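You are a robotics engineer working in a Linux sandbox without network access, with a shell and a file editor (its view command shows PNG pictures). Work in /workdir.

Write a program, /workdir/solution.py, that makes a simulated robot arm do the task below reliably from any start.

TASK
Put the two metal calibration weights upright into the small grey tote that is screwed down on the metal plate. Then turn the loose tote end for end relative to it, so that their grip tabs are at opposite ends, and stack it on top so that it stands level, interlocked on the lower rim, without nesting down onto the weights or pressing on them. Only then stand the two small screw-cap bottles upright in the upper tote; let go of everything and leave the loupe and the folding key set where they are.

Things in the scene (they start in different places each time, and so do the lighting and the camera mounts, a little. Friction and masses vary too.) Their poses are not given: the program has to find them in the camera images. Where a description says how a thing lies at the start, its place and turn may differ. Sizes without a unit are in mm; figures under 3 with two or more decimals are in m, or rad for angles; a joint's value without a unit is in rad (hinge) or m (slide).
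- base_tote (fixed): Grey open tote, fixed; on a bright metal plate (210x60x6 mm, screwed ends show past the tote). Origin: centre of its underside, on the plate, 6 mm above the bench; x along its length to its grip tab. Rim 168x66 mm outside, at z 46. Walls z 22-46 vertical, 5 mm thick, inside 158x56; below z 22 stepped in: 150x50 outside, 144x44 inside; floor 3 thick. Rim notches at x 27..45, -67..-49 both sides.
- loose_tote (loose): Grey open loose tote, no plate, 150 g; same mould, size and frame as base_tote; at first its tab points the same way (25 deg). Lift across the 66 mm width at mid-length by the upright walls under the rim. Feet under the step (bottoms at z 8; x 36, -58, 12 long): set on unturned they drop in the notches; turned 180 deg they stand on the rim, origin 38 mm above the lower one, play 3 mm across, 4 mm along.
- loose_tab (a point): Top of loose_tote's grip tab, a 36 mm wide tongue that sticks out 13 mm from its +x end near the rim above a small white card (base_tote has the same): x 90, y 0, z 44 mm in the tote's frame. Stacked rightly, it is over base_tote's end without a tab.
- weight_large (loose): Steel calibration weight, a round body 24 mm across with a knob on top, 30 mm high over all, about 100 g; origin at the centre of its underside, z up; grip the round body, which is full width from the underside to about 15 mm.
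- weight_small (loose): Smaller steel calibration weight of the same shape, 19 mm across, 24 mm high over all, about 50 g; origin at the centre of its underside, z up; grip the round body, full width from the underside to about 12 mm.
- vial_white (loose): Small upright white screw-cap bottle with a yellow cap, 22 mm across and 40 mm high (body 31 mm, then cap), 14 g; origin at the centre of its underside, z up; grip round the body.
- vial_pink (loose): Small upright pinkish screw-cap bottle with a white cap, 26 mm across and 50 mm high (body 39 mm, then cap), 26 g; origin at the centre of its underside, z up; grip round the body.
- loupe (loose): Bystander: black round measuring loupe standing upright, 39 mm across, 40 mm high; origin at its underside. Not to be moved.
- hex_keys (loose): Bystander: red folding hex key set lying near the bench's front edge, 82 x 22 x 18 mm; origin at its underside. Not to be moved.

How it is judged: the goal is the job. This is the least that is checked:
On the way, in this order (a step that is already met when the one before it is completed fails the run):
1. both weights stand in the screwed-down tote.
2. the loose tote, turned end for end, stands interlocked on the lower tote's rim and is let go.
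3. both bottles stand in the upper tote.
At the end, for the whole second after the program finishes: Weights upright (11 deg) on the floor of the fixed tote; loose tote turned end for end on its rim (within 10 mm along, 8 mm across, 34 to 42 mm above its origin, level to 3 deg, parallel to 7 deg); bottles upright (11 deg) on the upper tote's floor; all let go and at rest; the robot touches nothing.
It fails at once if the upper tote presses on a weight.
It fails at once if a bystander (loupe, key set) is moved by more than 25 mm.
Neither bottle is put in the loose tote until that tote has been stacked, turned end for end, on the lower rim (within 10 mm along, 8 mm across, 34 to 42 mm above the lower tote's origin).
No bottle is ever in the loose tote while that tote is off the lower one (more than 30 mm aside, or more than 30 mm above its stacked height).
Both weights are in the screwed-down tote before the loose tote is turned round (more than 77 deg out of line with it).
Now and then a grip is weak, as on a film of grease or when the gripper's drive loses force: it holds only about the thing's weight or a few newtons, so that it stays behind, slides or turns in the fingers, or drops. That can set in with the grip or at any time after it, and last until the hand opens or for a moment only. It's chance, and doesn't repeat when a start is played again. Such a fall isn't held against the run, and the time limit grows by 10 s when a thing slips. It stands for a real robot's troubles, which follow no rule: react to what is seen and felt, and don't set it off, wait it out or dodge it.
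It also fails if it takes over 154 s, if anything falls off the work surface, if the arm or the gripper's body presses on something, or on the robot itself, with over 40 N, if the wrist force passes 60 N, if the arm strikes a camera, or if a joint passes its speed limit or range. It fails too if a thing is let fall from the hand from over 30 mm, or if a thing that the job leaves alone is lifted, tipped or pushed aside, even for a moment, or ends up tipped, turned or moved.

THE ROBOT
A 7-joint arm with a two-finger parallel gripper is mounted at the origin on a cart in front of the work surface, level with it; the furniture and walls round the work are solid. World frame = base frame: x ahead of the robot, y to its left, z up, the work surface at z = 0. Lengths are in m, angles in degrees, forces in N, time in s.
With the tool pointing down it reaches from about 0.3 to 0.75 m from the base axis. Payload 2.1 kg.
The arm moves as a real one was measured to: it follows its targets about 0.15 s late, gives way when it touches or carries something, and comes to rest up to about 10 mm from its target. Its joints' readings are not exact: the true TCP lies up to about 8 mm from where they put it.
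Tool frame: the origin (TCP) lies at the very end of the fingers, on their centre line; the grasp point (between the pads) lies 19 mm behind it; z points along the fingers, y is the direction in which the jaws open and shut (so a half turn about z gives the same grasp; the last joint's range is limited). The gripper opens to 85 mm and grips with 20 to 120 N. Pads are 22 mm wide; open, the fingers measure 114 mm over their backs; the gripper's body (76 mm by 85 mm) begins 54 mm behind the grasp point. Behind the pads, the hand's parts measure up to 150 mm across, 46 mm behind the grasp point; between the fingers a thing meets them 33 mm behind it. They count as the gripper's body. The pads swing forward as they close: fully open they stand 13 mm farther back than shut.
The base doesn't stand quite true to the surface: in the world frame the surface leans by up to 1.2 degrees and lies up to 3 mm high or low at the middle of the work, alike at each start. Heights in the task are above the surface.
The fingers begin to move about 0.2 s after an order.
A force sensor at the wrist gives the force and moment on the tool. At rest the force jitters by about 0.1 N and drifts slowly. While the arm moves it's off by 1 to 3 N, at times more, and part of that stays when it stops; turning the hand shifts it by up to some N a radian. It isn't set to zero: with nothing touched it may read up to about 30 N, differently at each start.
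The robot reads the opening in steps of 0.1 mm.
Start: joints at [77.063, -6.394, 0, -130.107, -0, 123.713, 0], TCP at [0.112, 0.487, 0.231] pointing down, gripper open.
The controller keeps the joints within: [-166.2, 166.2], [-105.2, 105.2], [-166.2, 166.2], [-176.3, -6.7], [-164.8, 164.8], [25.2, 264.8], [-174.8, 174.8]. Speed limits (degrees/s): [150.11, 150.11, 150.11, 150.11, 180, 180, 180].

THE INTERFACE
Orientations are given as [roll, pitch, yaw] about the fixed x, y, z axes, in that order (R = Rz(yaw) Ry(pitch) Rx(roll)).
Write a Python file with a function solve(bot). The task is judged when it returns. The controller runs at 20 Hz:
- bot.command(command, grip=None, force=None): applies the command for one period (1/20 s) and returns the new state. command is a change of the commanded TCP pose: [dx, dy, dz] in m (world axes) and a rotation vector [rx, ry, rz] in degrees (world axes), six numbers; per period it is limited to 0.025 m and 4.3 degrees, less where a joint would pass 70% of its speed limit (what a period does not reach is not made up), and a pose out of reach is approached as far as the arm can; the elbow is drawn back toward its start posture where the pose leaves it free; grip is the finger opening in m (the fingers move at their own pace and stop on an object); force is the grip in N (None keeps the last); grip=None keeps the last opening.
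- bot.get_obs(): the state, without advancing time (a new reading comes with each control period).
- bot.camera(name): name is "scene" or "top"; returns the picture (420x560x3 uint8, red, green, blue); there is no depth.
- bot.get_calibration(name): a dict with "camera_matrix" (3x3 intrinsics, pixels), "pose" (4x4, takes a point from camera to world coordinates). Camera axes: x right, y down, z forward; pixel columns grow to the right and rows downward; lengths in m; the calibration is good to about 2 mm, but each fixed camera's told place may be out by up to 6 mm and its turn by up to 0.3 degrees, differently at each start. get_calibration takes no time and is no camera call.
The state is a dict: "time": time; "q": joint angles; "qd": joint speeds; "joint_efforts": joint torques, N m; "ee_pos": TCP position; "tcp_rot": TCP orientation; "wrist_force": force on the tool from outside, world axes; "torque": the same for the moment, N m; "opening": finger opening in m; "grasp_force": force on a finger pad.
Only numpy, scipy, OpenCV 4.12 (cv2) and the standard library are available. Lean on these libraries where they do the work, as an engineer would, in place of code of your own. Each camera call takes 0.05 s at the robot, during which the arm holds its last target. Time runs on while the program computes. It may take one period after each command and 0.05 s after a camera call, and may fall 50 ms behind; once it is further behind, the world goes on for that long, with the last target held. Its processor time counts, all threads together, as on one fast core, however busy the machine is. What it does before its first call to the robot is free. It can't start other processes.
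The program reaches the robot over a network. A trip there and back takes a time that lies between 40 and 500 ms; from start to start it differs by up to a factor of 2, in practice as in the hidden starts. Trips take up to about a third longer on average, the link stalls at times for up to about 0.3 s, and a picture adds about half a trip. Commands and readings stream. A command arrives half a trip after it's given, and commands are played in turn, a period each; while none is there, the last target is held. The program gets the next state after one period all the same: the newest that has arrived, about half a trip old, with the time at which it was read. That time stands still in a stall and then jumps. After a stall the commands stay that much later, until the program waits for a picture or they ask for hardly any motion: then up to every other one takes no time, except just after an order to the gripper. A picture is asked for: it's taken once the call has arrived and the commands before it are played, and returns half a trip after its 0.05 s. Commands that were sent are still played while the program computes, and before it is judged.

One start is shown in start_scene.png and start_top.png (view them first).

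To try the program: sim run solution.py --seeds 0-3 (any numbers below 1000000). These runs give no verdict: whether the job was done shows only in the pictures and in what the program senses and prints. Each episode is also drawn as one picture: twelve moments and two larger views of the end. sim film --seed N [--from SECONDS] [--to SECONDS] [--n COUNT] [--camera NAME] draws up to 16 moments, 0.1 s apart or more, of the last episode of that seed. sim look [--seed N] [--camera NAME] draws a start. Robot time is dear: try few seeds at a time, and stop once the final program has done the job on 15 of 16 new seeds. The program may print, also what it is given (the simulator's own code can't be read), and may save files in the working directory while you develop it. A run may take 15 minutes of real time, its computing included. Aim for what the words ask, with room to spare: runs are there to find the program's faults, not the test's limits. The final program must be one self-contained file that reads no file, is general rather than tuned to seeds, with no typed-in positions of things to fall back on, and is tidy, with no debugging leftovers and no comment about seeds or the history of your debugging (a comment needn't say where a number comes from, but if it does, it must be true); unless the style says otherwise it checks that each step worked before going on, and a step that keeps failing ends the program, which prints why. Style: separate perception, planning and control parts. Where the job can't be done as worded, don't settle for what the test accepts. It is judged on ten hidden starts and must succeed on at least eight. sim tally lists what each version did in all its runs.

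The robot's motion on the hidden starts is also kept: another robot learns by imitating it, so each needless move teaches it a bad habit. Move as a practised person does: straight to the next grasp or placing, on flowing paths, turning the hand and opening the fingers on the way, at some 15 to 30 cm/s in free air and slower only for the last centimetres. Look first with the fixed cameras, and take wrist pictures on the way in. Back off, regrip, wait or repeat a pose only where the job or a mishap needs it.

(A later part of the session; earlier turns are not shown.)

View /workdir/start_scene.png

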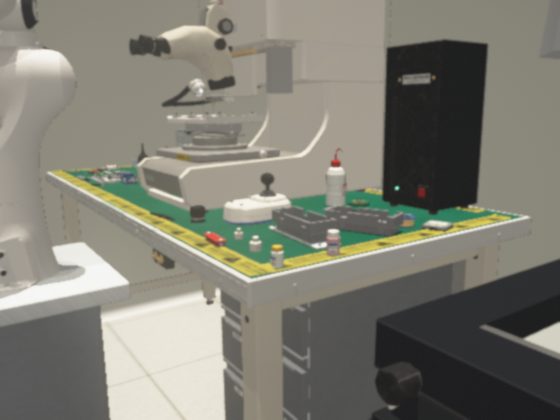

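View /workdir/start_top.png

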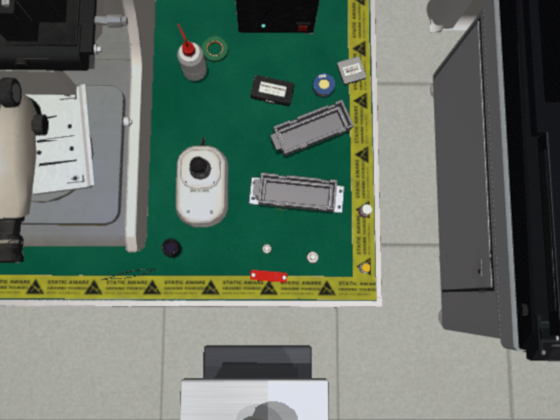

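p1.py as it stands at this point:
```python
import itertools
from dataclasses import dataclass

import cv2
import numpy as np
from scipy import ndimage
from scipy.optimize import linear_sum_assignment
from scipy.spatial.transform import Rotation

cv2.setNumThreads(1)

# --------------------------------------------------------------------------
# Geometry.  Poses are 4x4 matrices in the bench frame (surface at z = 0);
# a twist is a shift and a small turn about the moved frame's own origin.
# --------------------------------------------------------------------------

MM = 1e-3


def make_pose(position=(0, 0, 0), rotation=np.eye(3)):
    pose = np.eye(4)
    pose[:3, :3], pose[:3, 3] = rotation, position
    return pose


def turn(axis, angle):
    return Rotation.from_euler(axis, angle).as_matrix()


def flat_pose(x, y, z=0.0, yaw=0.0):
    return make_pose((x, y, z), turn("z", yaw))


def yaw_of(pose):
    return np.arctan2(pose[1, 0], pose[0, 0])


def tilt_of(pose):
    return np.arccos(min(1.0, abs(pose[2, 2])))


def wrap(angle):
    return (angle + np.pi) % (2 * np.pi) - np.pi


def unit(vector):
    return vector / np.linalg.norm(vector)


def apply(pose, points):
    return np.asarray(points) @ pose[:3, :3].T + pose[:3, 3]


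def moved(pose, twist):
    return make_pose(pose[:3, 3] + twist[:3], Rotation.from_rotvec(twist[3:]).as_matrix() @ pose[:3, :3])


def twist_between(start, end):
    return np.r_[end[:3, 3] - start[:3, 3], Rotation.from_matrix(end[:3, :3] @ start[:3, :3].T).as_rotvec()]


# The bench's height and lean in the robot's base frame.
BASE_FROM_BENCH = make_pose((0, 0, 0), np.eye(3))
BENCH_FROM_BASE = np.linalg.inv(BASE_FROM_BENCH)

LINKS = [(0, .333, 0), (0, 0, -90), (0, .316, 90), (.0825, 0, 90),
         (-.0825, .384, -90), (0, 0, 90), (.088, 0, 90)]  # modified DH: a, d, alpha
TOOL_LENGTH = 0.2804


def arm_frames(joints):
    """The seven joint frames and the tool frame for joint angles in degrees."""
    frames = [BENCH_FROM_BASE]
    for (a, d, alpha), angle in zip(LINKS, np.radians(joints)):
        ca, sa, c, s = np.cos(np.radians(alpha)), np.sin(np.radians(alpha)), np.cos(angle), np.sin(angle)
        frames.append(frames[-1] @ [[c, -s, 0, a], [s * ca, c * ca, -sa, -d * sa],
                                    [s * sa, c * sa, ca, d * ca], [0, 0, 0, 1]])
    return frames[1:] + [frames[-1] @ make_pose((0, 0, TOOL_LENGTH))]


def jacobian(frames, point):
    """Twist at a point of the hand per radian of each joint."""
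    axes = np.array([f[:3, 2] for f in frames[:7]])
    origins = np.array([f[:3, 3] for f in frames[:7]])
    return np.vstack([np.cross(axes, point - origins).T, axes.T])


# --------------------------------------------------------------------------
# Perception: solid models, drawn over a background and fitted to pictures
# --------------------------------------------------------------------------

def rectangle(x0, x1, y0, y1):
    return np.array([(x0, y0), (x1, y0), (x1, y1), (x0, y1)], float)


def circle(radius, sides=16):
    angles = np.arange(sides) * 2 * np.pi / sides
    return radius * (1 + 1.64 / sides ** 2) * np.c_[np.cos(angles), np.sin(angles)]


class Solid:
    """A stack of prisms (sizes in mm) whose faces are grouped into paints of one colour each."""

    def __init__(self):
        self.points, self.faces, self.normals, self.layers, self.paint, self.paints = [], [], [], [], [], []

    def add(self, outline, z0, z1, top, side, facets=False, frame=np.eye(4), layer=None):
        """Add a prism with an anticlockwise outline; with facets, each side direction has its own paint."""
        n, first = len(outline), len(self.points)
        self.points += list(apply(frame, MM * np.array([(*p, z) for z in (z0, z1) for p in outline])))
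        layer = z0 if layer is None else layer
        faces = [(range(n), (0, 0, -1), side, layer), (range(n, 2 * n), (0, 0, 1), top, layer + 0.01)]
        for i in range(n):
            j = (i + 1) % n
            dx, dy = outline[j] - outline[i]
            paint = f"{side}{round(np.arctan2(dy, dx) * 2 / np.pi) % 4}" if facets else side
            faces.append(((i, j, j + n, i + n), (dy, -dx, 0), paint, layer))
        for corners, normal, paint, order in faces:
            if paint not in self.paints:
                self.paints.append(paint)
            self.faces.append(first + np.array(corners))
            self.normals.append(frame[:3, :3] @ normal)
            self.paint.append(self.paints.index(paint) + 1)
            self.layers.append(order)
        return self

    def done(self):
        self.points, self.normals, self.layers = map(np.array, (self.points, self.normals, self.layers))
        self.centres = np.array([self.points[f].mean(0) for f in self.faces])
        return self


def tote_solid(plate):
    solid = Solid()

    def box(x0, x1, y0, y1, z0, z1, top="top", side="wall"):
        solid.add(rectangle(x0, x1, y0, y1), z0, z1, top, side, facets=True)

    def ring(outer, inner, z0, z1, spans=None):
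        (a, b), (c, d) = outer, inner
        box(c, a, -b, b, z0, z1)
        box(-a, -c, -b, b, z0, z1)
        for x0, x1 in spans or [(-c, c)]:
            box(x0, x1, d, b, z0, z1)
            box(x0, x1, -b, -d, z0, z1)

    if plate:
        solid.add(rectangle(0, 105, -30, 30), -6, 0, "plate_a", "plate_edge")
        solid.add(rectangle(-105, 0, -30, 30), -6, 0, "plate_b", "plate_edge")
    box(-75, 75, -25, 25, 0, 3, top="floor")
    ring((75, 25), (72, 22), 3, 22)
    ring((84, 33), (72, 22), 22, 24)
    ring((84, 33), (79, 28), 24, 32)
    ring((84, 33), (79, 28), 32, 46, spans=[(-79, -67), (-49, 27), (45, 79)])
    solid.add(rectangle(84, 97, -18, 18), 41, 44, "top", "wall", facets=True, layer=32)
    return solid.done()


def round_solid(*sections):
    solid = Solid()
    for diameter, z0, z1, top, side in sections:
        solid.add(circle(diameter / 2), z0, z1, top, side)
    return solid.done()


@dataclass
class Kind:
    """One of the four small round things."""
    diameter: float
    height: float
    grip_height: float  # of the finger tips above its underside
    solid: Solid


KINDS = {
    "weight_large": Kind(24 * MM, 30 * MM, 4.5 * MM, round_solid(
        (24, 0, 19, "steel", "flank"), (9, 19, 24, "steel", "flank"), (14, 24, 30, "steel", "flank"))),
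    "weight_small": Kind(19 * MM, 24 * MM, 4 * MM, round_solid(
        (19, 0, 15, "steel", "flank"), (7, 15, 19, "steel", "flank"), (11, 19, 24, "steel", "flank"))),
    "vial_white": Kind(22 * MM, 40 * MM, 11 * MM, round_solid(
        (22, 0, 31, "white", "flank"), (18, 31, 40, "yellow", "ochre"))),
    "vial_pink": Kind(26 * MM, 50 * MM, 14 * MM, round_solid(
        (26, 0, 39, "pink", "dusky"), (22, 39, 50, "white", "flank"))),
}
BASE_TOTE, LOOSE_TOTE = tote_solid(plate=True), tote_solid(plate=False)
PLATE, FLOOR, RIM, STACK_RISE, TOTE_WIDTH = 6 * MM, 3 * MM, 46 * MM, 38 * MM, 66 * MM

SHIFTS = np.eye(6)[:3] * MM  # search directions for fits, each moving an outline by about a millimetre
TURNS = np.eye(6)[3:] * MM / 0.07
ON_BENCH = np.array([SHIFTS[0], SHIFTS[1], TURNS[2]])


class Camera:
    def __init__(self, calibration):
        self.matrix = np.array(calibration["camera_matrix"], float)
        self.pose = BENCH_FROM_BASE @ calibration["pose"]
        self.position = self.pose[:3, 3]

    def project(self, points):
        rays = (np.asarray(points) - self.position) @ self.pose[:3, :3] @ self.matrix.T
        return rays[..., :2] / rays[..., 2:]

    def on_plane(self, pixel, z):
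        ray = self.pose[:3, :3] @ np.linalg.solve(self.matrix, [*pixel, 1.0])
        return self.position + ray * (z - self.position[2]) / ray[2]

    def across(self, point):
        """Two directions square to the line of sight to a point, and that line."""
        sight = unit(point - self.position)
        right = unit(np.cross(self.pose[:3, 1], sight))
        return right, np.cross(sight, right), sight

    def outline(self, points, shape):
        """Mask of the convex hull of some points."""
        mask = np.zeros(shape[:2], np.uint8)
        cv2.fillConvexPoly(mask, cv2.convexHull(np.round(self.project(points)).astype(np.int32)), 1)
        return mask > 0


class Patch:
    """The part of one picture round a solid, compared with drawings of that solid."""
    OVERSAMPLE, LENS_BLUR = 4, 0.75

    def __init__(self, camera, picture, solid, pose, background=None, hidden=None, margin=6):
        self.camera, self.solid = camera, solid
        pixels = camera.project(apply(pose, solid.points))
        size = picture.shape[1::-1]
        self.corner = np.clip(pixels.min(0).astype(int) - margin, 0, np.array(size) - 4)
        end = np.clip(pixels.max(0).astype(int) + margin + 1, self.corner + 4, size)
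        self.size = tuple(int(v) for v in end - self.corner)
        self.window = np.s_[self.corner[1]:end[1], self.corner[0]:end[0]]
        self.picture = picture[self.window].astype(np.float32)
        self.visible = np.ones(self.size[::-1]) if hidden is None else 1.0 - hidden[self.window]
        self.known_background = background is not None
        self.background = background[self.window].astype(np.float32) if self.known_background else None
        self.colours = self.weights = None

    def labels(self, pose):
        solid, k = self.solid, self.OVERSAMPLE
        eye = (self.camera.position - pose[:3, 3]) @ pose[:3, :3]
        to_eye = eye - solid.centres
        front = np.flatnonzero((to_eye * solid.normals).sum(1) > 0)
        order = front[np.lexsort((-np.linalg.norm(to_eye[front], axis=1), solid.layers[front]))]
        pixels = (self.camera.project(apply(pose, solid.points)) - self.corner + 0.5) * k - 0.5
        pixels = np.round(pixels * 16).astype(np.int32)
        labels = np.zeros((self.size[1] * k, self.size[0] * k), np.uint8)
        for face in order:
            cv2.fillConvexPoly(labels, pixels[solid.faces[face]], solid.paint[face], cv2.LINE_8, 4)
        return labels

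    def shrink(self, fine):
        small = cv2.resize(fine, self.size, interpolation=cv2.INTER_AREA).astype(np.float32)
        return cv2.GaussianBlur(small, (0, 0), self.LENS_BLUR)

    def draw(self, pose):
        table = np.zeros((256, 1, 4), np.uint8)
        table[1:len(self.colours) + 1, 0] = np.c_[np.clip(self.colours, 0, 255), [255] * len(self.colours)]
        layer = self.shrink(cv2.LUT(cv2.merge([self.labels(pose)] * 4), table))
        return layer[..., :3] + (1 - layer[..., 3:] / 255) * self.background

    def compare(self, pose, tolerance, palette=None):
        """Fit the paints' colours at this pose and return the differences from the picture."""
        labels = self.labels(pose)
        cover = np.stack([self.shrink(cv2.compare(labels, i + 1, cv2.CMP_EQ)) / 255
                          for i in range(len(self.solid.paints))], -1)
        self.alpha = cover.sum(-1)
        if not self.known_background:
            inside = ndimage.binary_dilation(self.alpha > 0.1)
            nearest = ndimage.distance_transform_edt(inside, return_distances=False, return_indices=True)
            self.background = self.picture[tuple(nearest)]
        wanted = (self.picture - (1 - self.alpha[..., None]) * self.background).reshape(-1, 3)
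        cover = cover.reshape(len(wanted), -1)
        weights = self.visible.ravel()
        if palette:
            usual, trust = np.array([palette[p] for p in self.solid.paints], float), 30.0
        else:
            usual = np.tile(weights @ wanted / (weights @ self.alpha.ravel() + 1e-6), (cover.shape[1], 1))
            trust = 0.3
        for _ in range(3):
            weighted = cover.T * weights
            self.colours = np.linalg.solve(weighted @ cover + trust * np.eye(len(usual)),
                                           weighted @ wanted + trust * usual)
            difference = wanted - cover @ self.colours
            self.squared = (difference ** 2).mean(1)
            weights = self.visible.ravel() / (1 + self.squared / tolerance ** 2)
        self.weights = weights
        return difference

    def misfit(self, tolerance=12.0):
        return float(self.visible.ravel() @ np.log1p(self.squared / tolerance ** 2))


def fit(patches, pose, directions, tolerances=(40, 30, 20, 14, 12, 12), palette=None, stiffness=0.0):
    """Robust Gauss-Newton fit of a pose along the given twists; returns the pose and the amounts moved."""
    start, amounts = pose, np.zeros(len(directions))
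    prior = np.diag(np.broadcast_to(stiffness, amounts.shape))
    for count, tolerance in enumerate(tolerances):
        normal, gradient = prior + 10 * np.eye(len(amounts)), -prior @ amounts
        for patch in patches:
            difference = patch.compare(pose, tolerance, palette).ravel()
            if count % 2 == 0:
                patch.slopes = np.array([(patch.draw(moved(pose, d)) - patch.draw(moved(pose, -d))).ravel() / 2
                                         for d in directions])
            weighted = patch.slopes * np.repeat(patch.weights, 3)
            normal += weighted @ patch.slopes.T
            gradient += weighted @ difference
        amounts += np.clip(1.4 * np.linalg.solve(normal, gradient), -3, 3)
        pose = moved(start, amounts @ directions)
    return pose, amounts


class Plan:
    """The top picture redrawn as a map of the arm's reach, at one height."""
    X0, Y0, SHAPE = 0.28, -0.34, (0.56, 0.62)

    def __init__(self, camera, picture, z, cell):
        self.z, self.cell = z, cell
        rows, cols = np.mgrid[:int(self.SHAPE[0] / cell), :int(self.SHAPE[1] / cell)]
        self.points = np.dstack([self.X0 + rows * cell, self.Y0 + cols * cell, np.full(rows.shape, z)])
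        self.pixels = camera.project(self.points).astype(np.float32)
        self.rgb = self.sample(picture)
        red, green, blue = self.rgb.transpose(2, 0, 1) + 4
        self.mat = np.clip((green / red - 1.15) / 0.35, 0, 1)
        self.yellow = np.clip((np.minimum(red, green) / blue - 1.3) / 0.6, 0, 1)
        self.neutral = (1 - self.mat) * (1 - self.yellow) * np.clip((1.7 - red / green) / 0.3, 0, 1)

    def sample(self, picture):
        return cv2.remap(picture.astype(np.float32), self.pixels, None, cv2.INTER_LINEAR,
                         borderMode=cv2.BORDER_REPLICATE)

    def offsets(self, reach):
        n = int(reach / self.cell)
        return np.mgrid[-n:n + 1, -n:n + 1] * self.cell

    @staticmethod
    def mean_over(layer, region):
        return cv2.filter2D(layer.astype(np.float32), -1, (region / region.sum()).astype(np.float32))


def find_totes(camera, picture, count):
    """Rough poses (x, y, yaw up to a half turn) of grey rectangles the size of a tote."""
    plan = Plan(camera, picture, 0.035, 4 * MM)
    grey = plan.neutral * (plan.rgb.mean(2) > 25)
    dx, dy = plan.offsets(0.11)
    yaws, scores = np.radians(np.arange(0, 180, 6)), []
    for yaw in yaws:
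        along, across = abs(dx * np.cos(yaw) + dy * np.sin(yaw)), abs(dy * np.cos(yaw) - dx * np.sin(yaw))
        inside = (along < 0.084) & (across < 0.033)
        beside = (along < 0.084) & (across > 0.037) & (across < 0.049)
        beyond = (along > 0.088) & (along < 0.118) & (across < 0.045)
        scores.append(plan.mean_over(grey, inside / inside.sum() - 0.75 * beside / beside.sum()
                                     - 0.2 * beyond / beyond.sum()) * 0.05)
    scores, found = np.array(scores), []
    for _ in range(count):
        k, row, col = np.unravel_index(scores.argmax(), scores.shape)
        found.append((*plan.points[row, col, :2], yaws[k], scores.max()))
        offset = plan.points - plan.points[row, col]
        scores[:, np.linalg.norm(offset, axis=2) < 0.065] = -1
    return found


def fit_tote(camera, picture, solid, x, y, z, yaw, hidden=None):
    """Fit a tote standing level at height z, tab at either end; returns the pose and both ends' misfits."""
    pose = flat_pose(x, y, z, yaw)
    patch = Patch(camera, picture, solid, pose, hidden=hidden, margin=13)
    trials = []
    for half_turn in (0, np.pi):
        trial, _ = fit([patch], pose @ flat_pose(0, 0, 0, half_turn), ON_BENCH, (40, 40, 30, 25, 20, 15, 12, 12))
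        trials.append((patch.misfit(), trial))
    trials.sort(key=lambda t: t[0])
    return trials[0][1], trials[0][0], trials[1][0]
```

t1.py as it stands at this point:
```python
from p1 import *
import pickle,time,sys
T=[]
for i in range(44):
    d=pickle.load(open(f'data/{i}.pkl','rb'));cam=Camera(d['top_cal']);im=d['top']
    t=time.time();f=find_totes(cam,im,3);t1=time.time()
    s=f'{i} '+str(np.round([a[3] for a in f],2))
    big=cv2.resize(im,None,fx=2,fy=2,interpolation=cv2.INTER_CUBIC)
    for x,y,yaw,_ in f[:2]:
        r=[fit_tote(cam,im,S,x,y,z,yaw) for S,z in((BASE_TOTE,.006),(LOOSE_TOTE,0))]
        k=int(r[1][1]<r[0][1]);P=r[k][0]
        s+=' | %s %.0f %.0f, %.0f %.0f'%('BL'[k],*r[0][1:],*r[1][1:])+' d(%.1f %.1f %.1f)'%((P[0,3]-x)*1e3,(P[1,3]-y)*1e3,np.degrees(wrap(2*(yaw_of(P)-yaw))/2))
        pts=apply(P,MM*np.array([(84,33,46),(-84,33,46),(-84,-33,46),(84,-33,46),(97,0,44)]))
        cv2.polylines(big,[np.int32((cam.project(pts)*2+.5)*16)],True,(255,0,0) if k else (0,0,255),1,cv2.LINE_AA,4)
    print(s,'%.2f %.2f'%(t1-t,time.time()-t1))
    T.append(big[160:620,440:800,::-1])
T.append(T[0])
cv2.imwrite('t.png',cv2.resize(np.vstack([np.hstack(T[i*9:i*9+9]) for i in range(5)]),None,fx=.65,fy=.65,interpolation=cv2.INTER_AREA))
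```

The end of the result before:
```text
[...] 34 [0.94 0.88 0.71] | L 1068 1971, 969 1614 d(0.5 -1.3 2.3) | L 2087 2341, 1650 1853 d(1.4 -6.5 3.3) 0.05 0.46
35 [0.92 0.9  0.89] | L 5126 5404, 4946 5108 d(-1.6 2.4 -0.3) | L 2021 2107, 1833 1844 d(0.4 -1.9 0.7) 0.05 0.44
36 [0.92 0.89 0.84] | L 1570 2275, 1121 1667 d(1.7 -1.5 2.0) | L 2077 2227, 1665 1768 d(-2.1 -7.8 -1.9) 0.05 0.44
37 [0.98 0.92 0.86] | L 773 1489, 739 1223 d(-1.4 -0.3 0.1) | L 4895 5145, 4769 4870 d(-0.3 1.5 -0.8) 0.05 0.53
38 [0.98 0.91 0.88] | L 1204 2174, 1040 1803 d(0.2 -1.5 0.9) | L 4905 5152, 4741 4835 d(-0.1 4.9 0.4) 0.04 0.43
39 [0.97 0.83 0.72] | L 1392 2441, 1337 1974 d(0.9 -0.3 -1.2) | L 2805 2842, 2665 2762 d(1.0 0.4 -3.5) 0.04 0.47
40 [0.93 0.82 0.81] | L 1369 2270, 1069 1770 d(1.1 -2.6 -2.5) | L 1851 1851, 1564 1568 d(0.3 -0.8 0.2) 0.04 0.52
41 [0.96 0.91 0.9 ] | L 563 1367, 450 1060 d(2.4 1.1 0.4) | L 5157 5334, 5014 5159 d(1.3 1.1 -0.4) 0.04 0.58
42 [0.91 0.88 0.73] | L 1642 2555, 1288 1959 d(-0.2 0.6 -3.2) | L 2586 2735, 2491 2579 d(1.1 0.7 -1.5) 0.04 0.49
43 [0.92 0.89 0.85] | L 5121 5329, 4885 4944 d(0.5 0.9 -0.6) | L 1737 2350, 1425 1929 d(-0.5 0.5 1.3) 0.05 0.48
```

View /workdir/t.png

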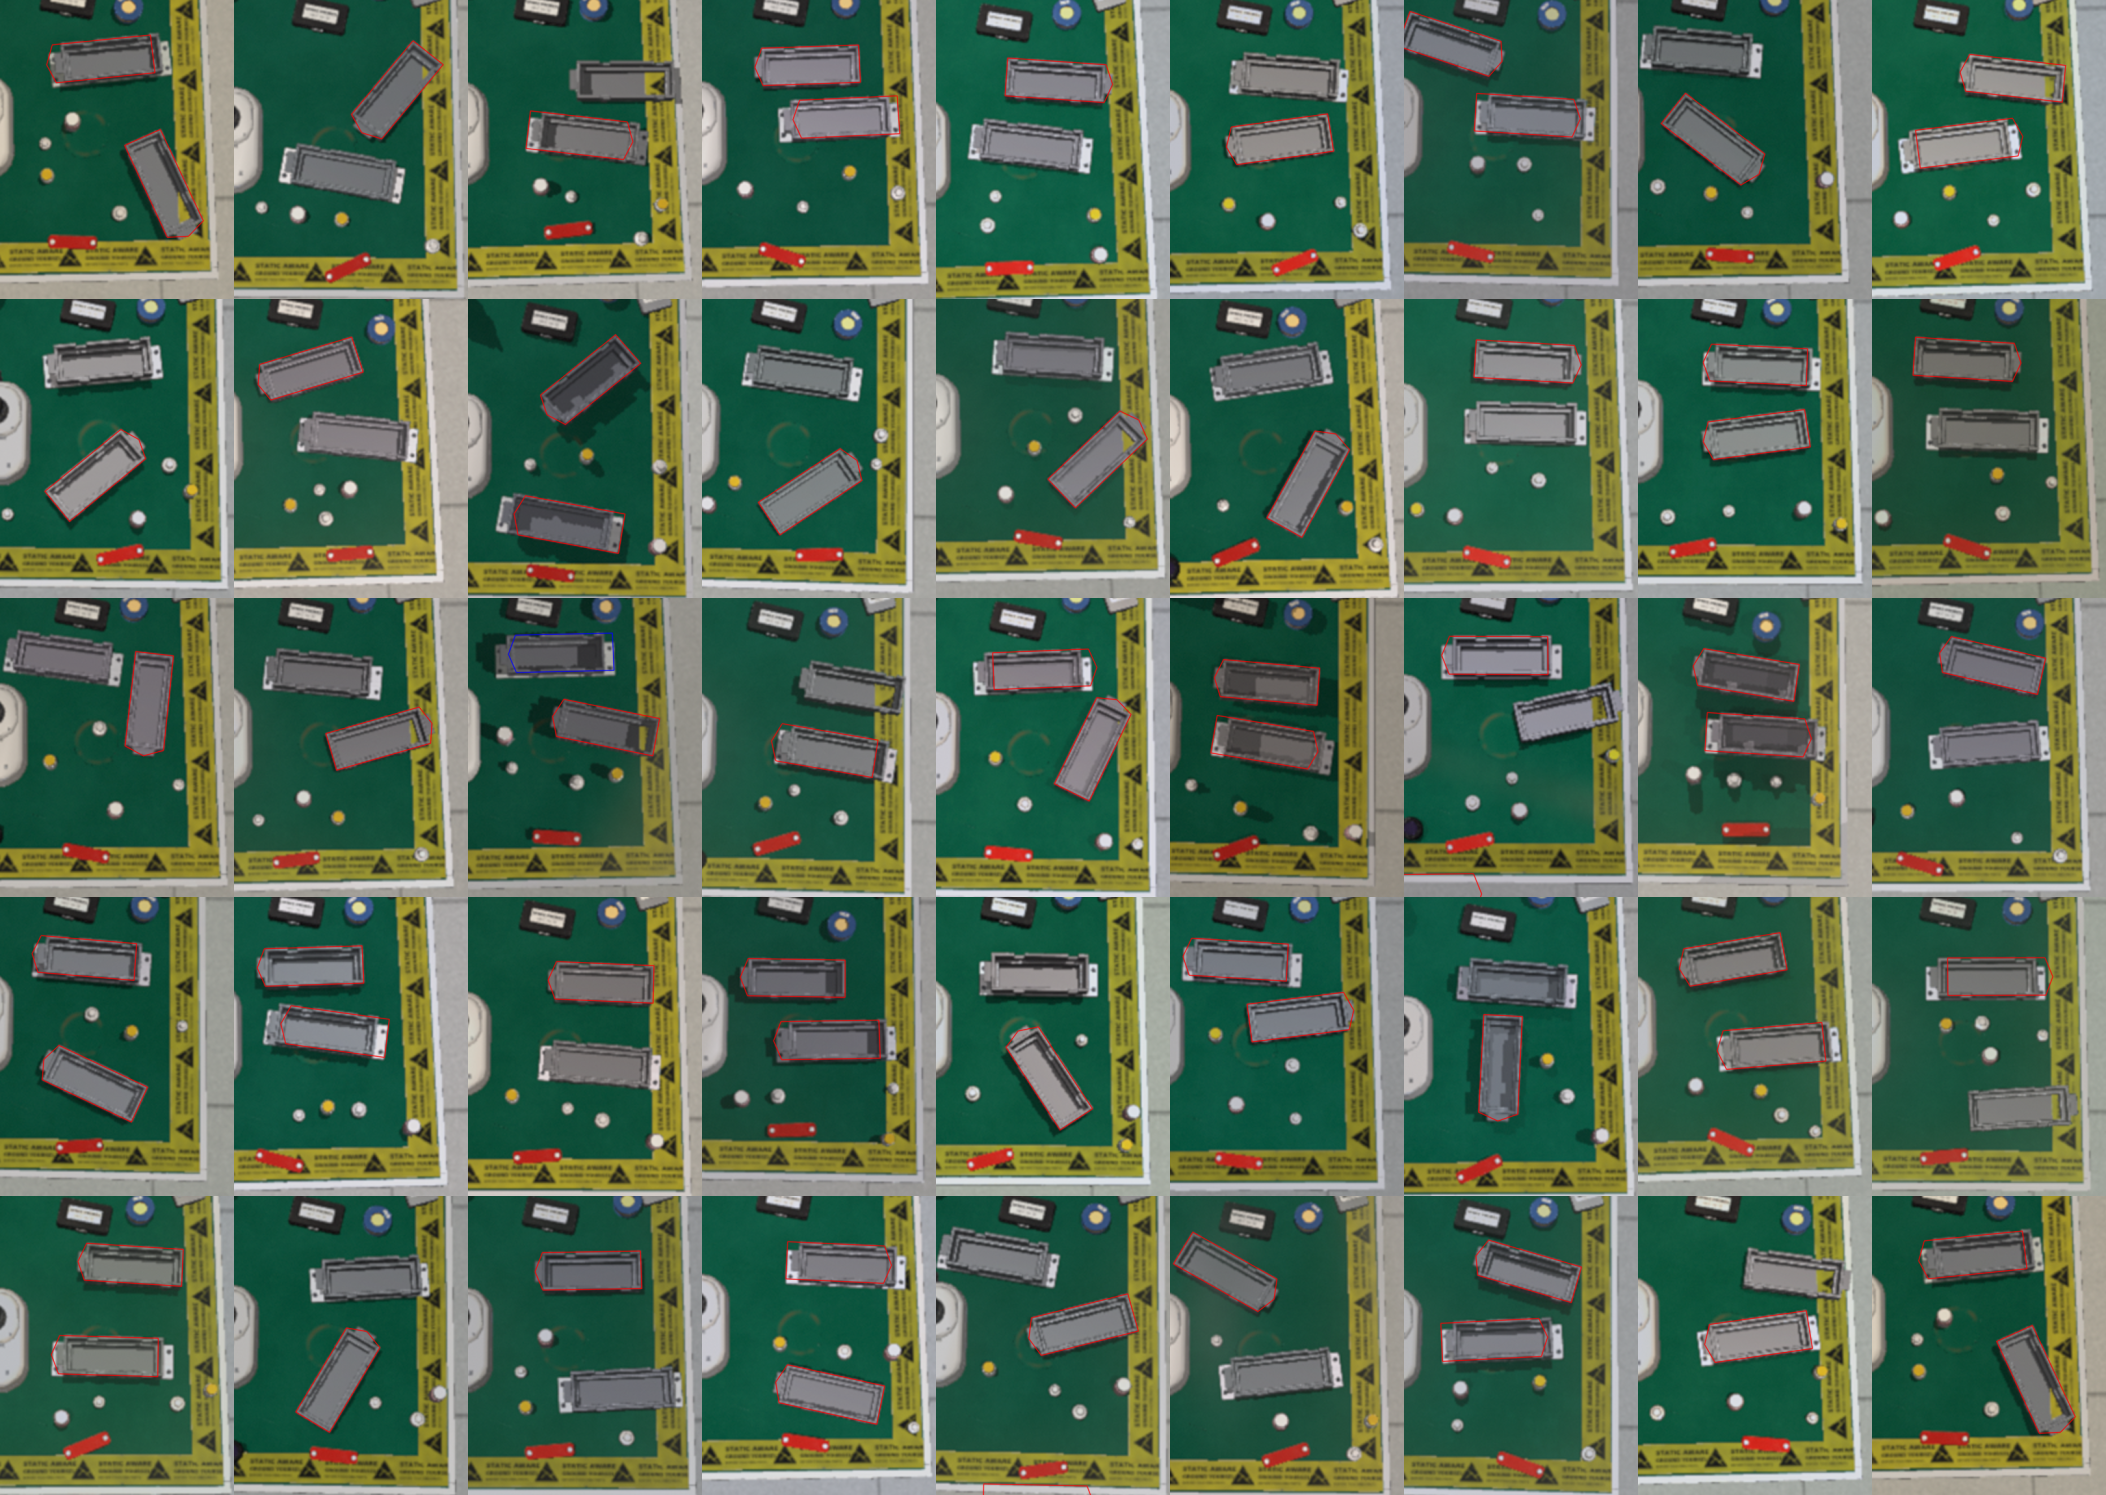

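```bash
cd /workdir; python3 - <<'E'
s=open('p1.py').read()
s=s[:s.index('def find_totes')]+'''def find_tote(camera, picture, half_length, keep_out=()):
    """Rough poses (score, x, y, yaw up to a half turn) of the best two grey shapes of a tote's size."""
    plan = Plan(camera, picture, 0.030, 4 * MM)
    grey = plan.neutral * (plan.rgb.mean(2) > 25)
    dx, dy = plan.offsets(0.13)
    yaws, scores = np.radians(np.arange(0, 180, 6)), []
    for yaw in yaws:
        along, across = abs(dx * np.cos(yaw) + dy * np.sin(yaw)), dy * np.cos(yaw) - dx * np.sin(yaw)
        inside, left, right, ends, beyond = (plan.mean_over(grey, region) for region in (
            (along < half_length) & (abs(across) < 0.032),
            (along < 0.084) & (abs(across - 0.044) < 0.006),
            (along < 0.084) & (abs(across + 0.044) < 0.006),
            (abs(along - half_length + 0.009) < 0.008) & (abs(across) < 0.028),
            (abs(along - half_length - 0.011) < 0.008) & (abs(across) < 0.030)))
        scores.append(inside - 0.8 * np.maximum(left, right) + 0.4 * (ends - beyond))
    scores, found = np.array(scores), []
    for _ in range(2):
        k, row, col = np.unravel_index(scores.argmax(), scores.shape)
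        found.append((scores.max(), *plan.points[row, col, :2], yaws[k]))
        scores[:, np.linalg.norm(plan.points - plan.points[row, col], axis=2) < 0.065] = -1
    return found


def fit_tote(camera, picture, solid, x, y, z, yaw, hidden=None):
    """Fit a tote standing level at height z, tab at either end; returns (misfit, pose) for both."""
    pose = flat_pose(x, y, z, yaw)
    patch = Patch(camera, picture, solid, pose, hidden=hidden, margin=13)
    poses = [fit([patch], pose @ flat_pose(0, 0, 0, half_turn), ON_BENCH, (50, 50, 40, 30, 20, 15, 12, 12))[0]
             for half_turn in (0, np.pi)]
    patch.paint_out(poses)
    return [(patch.misfit(p), p) for p in poses]
'''
s=s.replace('''            inside = ndimage.binary_dilation(self.alpha > 0.1)
            nearest = ndimage.distance_transform_edt(inside, return_distances=False, return_indices=True)
            self.background = self.picture[tuple(nearest)]
''','''            self.guess_background(self.alpha)
''').replace('''    def compare(self''','''    def guess_background(self, alpha):
        inside = ndimage.binary_dilation(alpha > 0.1)
        nearest = ndimage.distance_transform_edt(inside, return_distances=False, return_indices=True)
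        self.background = self.picture[tuple(nearest)]

    def paint_out(self, poses):
        """Fix one background for rival poses, so that their misfits can be compared."""
        self.guess_background(np.max([self.shrink(cv2.compare(self.labels(p), 0, cv2.CMP_GT)) for p in poses], 0) / 255)
        self.known_background = True

    def compare(self''').replace('''    def misfit(self, tolerance=12.0):
''','''    def misfit(self, pose, palette=None, tolerance=12.0):
        self.compare(pose, tolerance, palette)
''')
open('p1.py','w').write(s)
E
cat > t1.py <<'E'
from p1 import *
import pickle,time,sys
T=[];R={}
for i in range(44):
    d=pickle.load(open(f'data/{i}.pkl','rb'));cam=Camera(d['top_cal']);im=d['top']
    t=time.time();fb=find_tote(cam,im,.105);fl=find_tote(cam,im,.086);t1=time.time()
    prs=sorted([(b[0]+l[0],b,l) for b in fb for l in fl if np.hypot(b[1]-l[1],b[2]-l[2])>.06],reverse=True)
    s=f'{i} '+str(np.round([a[0] for a in prs],2))
    R[i]=[]
    for (_,x,y,yaw),S,z in zip(prs[0][1:],(BASE_TOTE,LOOSE_TOTE),(.006,0)):
        r=sorted(fit_tote(cam,im,S,x,y,z,yaw),key=lambda a:a[0]);P=r[0][1];R[i].append(P)
        s+=' | %.0f %.0f'%(r[0][0],r[1][0])+' (%.0f %.0f %.0f) d(%.1f %.1f %.1f)'%(P[0,3]*1e3,P[1,3]*1e3,np.degrees(yaw_of(P)),(P[0,3]-x)*1e3,(P[1,3]-y)*1e3,np.degrees(wrap(2*(yaw_of(P)-yaw))/2))
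        if i in(2,4,8,11,35,43):
            p=Patch(cam,im,S,P);p.compare(P,12)
            T.append(cv2.resize(np.hstack([p.picture,p.draw(P)]),(1000,280),interpolation=cv2.INTER_NEAREST)[...,::-1]*1.3)
    print(s,'%.2f %.2f'%(t1-t,time.time()-t1))
pickle.dump(R,open('data/totes.pk','wb'))
cv2.imwrite('t.png',np.vstack([np.hstack(T[i*2:i*2+2]) for i in range(6)]))
E
export OPENBLAS_NUM_THREADS=1; python3 t1.py 2>&1 | grep -v WARN
```

View /workdir/t.png

```text
0 [2.44 2.41 2.38] | 1471 2129 (678 -98 95) d(-2.5 2.0 -0.7) | 1355 2273 (464 -180 -157) d(-0.0 4.0 -0.8) 0.41 0.28
1 [2.64 2.54 2.49] | 1363 2053 (519 -74 80) d(-1.4 -1.7 2.0) | 930 1426 (661 -167 141) d(-3.1 1.4 2.5) 0.42 0.31
2 [2.48 2.35] | 1728 2298 (560 -108 82) d(0.1 0.3 -2.3) | 5742 5839 (520 278 -180) d(-0.1 1.8 0.2) 0.44 0.23
3 [2.64 2.22] | 1719 2301 (591 -139 92) d(-1.1 -2.6 2.1) | 1043 2277 (684 -89 91) d(-0.1 -1.2 1.3) 0.41 0.22
4 [2.62 2.5  2.48] | 1653 2520 (567 -73 81) d(-1.4 -1.2 -2.8) | 1364 2434 (676 -118 -96) d(0.3 5.7 0.3) 0.45 0.29
5 [2.52 2.52 2.38] | 5494 5507 (532 276 -1) d(0.1 0.2 -1.4) | 1133 2181 (564 -96 97) d(0.0 -0.4 1.0) 0.40 0.23
6 [2.62 2.49 2.46] | 1371 2034 (594 -136 88) d(-2.0 0.3 -2.2) | 727 1827 (719 19 -107) d(-1.0 2.5 0.7) 0.44 0.26
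7 [2.55 2.52 2.42] | 1376 2301 (704 -35 85) d(0.4 1.0 0.6) | 614 1636 (552 -52 -128) d(-0.4 0.4 -2.5) 0.40 0.28
8 [2.48 2.34] | 1762 2562 (558 -63 96) d(-2.4 1.0 -0.0) | 5375 5433 (515 275 180) d(-0.9 -0.7 -0.5) 0.41 0.24
9 [2.49 2.46 2.35] | 5420 5462 (539 278 -1) d(-0.5 1.5 -0.9) | 1297 2635 (503 -48 -50) d(-4.7 4.4 -2.0) 0.40 0.26
10 [2.55 2.47 2.46] | 1215 1807 (560 -137 83) d(0.1 -0.9 -1.3) | 655 1659 (681 -58 106) d(-2.6 -1.7 -2.3) 0.41 0.26
11 [2.68 2.52 2.37] | 2167 2788 (432 -56 80) d(0.1 -0.1 2.4) | 1115 2029 (677 -106 130) d(0.9 -2.1 -1.8) 0.41 0.30
12 [2.59 2.52 2.45] | 1385 2336 (684 -76 83) d(-0.0 -0.3 -0.7) | 614 1497 (473 -92 -55) d(-2.9 3.7 -1.1) 0.40 0.27
13 [2.44 2.43 2.37] | 1236 2139 (691 -97 85) d(-1.0 -1.2 1.1) | 1151 1943 (510 -166 -48) d(-5.7 1.7 0.3) 0.41 0.27
14 [2.55 2.5  2.41] | 1512 2145 (695 -72 98) d(-1.2 -0.0 1.8) | 1363 2046 (496 -128 -30) d(-4.1 0.2 -0.4) 0.40 0.28
15 [2.56 2.51 2.44] | 1789 2410 (587 -101 89) d(-1.1 -0.5 -1.4) | 1222 2517 (693 -99 -94) d(0.6 5.2 2.2) 0.41 0.22
16 [2.52 2.14] | 1855 2646 (680 -115 87) d(0.1 0.6 -3.0) | 1059 2163 (559 -107 97) d(-1.4 -3.2 1.4) 0.40 0.23
17 [2.59 2.5  2.46] | 1439 2167 (555 -95 87) d(-0.6 -2.5 -2.6) | 968 1933 (677 -56 -95) d(-2.5 4.3 1.5) 0.41 0.22
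18 [2.55 2.51 2.4 ] | 1183 1794 (707 5 81) d(-1.5 1.0 -2.6) | 666 1358 (626 -144 173) d(-2.3 0.2 -1.4) 0.39 0.25
19 [2.51 2.43 2.42] | 1227 2083 (684 -54 84) d(0.0 1.5 -0.3) | 862 1735 (565 -147 -75) d(-2.9 1.1 -2.9) 0.40 0.25
20 [2.4  2.02] | 2010 2462 (705 -76 91) d(0.5 0.3 0.8) | 1259 1876 (574 -163 78) d(-1.8 1.2 -0.3) 0.40 0.23
21 [2.44 2.32] | 1368 1961 (561 -141 82) d(-2.9 -1.0 -2.4) | 4135 4254 (521 281 180) d(1.1 5.3 -0.1) 0.40 0.24
22 [2.54 2.49 2.41] | 1657 2586 (698 -66 93) d(-2.2 -1.6 -2.8) | 1006 1807 (560 -169 -26) d(-3.5 3.0 -1.8) 0.40 0.26
23 [2.58 2.21] | 1888 2348 (544 -102 82) d(-3.8 -2.5 -2.1) | 1480 2251 (653 -93 86) d(-2.8 -1.2 2.5) 0.43 0.24
24 [2.3 2.3 2.3] | 2069 2834 (684 -49 90) d(0.4 -1.2 0.2) | 2060 3120 (588 -157 -77) d(-4.0 3.0 0.5) 0.41 0.24
25 [2.56 2.37 2.23] | 1744 2419 (554 -138 88) d(-1.6 -1.5 -2.3) | 1206 2065 (660 -102 82) d(0.3 1.6 -1.9) 0.41 0.23
26 [2.61 2.49 2.47] | 1294 2152 (549 -107 94) d(-2.6 -2.6 -1.7) | 782 1638 (687 -115 76) d(-1.5 -3.0 -1.7) 0.41 0.25
27 [2.58 2.44 2.23] | 1593 2252 (691 -75 87) d(-1.4 0.8 2.7) | 864 1838 (472 -83 66) d(-3.8 -3.2 -0.0) 0.44 0.26
28 [2.63 2.52 2.48] | 1943 2717 (570 -73 81) d(-1.7 -1.0 -2.6) | 1468 2569 (683 -54 91) d(-1.5 -2.3 1.0) 0.40 0.24
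29 [2.62 2.51 2.48] | 1187 2012 (529 -123 86) d(-2.5 -3.5 1.6) | 1048 1891 (671 -130 88) d(-0.7 -1.9 -2.1) 0.41 0.23
30 [2.61 2.33 2.18] | 1534 2066 (540 -130 92) d(0.2 -2.1 2.0) | 1222 2024 (648 -58 90) d(-0.0 -2.2 0.3) 0.40 0.21
31 [2.48 2.42 2.33] | 5589 5608 (541 278 -1) d(0.5 1.8 -0.8) | 1631 2849 (493 -102 33) d(-2.7 -1.6 3.1) 0.41 0.27
32 [2.53 2.34 2.13] | 1368 2291 (700 -27 86) d(-0.1 1.3 2.4) | 1066 2013 (601 -122 -83) d(-3.2 2.4 1.1) 0.43 0.25
33 [2.61 2.53 2.46] | 1801 2506 (682 -85 85) d(-1.5 -1.0 1.0) | 1939 2628 (538 -54 177) d(2.5 -1.7 -3.5) 0.40 0.22
34 [2.46 2.19] | 1372 2030 (525 -153 93) d(1.2 -5.3 -2.8) | 982 1966 (677 -81 98) d(0.5 -1.3 2.3) 0.40 0.25
35 [2.56 2.52 2.42] | 1463 2148 (667 -102 91) d(-1.4 -1.5 0.9) | 1345 1919 (443 -156 -86) d(-1.1 3.7 -2.0) 0.39 0.23
36 [2.62 2.35 2.21] | 1394 2089 (533 -84 88) d(-3.2 -0.5 -1.9) | 1233 2053 (694 -122 86) d(-2.3 -1.5 2.0) 0.41 0.23
37 [2.58 2.52 2.44] | 1466 2417 (683 -128 94) d(-1.4 -0.3 -1.6) | 752 1587 (503 -72 -30) d(-1.4 3.7 0.1) 0.41 0.26
38 [2.52 2.49 2.34] | 5315 5340 (534 281 -1) d(-1.5 4.7 -0.6) | 1224 2102 (692 -101 91) d(0.2 -1.5 0.9) 0.41 0.23
39 [2.5  2.43 2.29] | 1576 2725 (674 -145 86) d(-1.7 -0.8 2.3) | 1560 2400 (449 -112 77) d(-3.1 -0.3 -1.2) 0.44 0.26
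40 [2.51 2.12] | 1905 2447 (699 7 81) d(-0.8 2.5 3.0) | 1219 2126 (581 -143 106) d(1.1 -2.6 -2.5) 0.42 0.29
41 [2.67 2.56 2.49] | 1306 2194 (515 -92 97) d(-0.8 -0.3 0.9) | 457 1330 (690 5 -120) d(-1.6 1.1 0.4) 0.43 0.28
42 [2.53 2.22 2.16] | 2023 2583 (574 -80 94) d(-1.9 0.1 -2.1) | 1492 2392 (696 -123 75) d(-0.2 0.6 -3.1) 0.42 0.27
43 [2.54 2.36] | 1742 2353 (551 -107 97) d(-1.5 -2.6 1.3) | 4995 5041 (512 277 180) d(0.5 1.0 -0.5) 0.44 0.27
```

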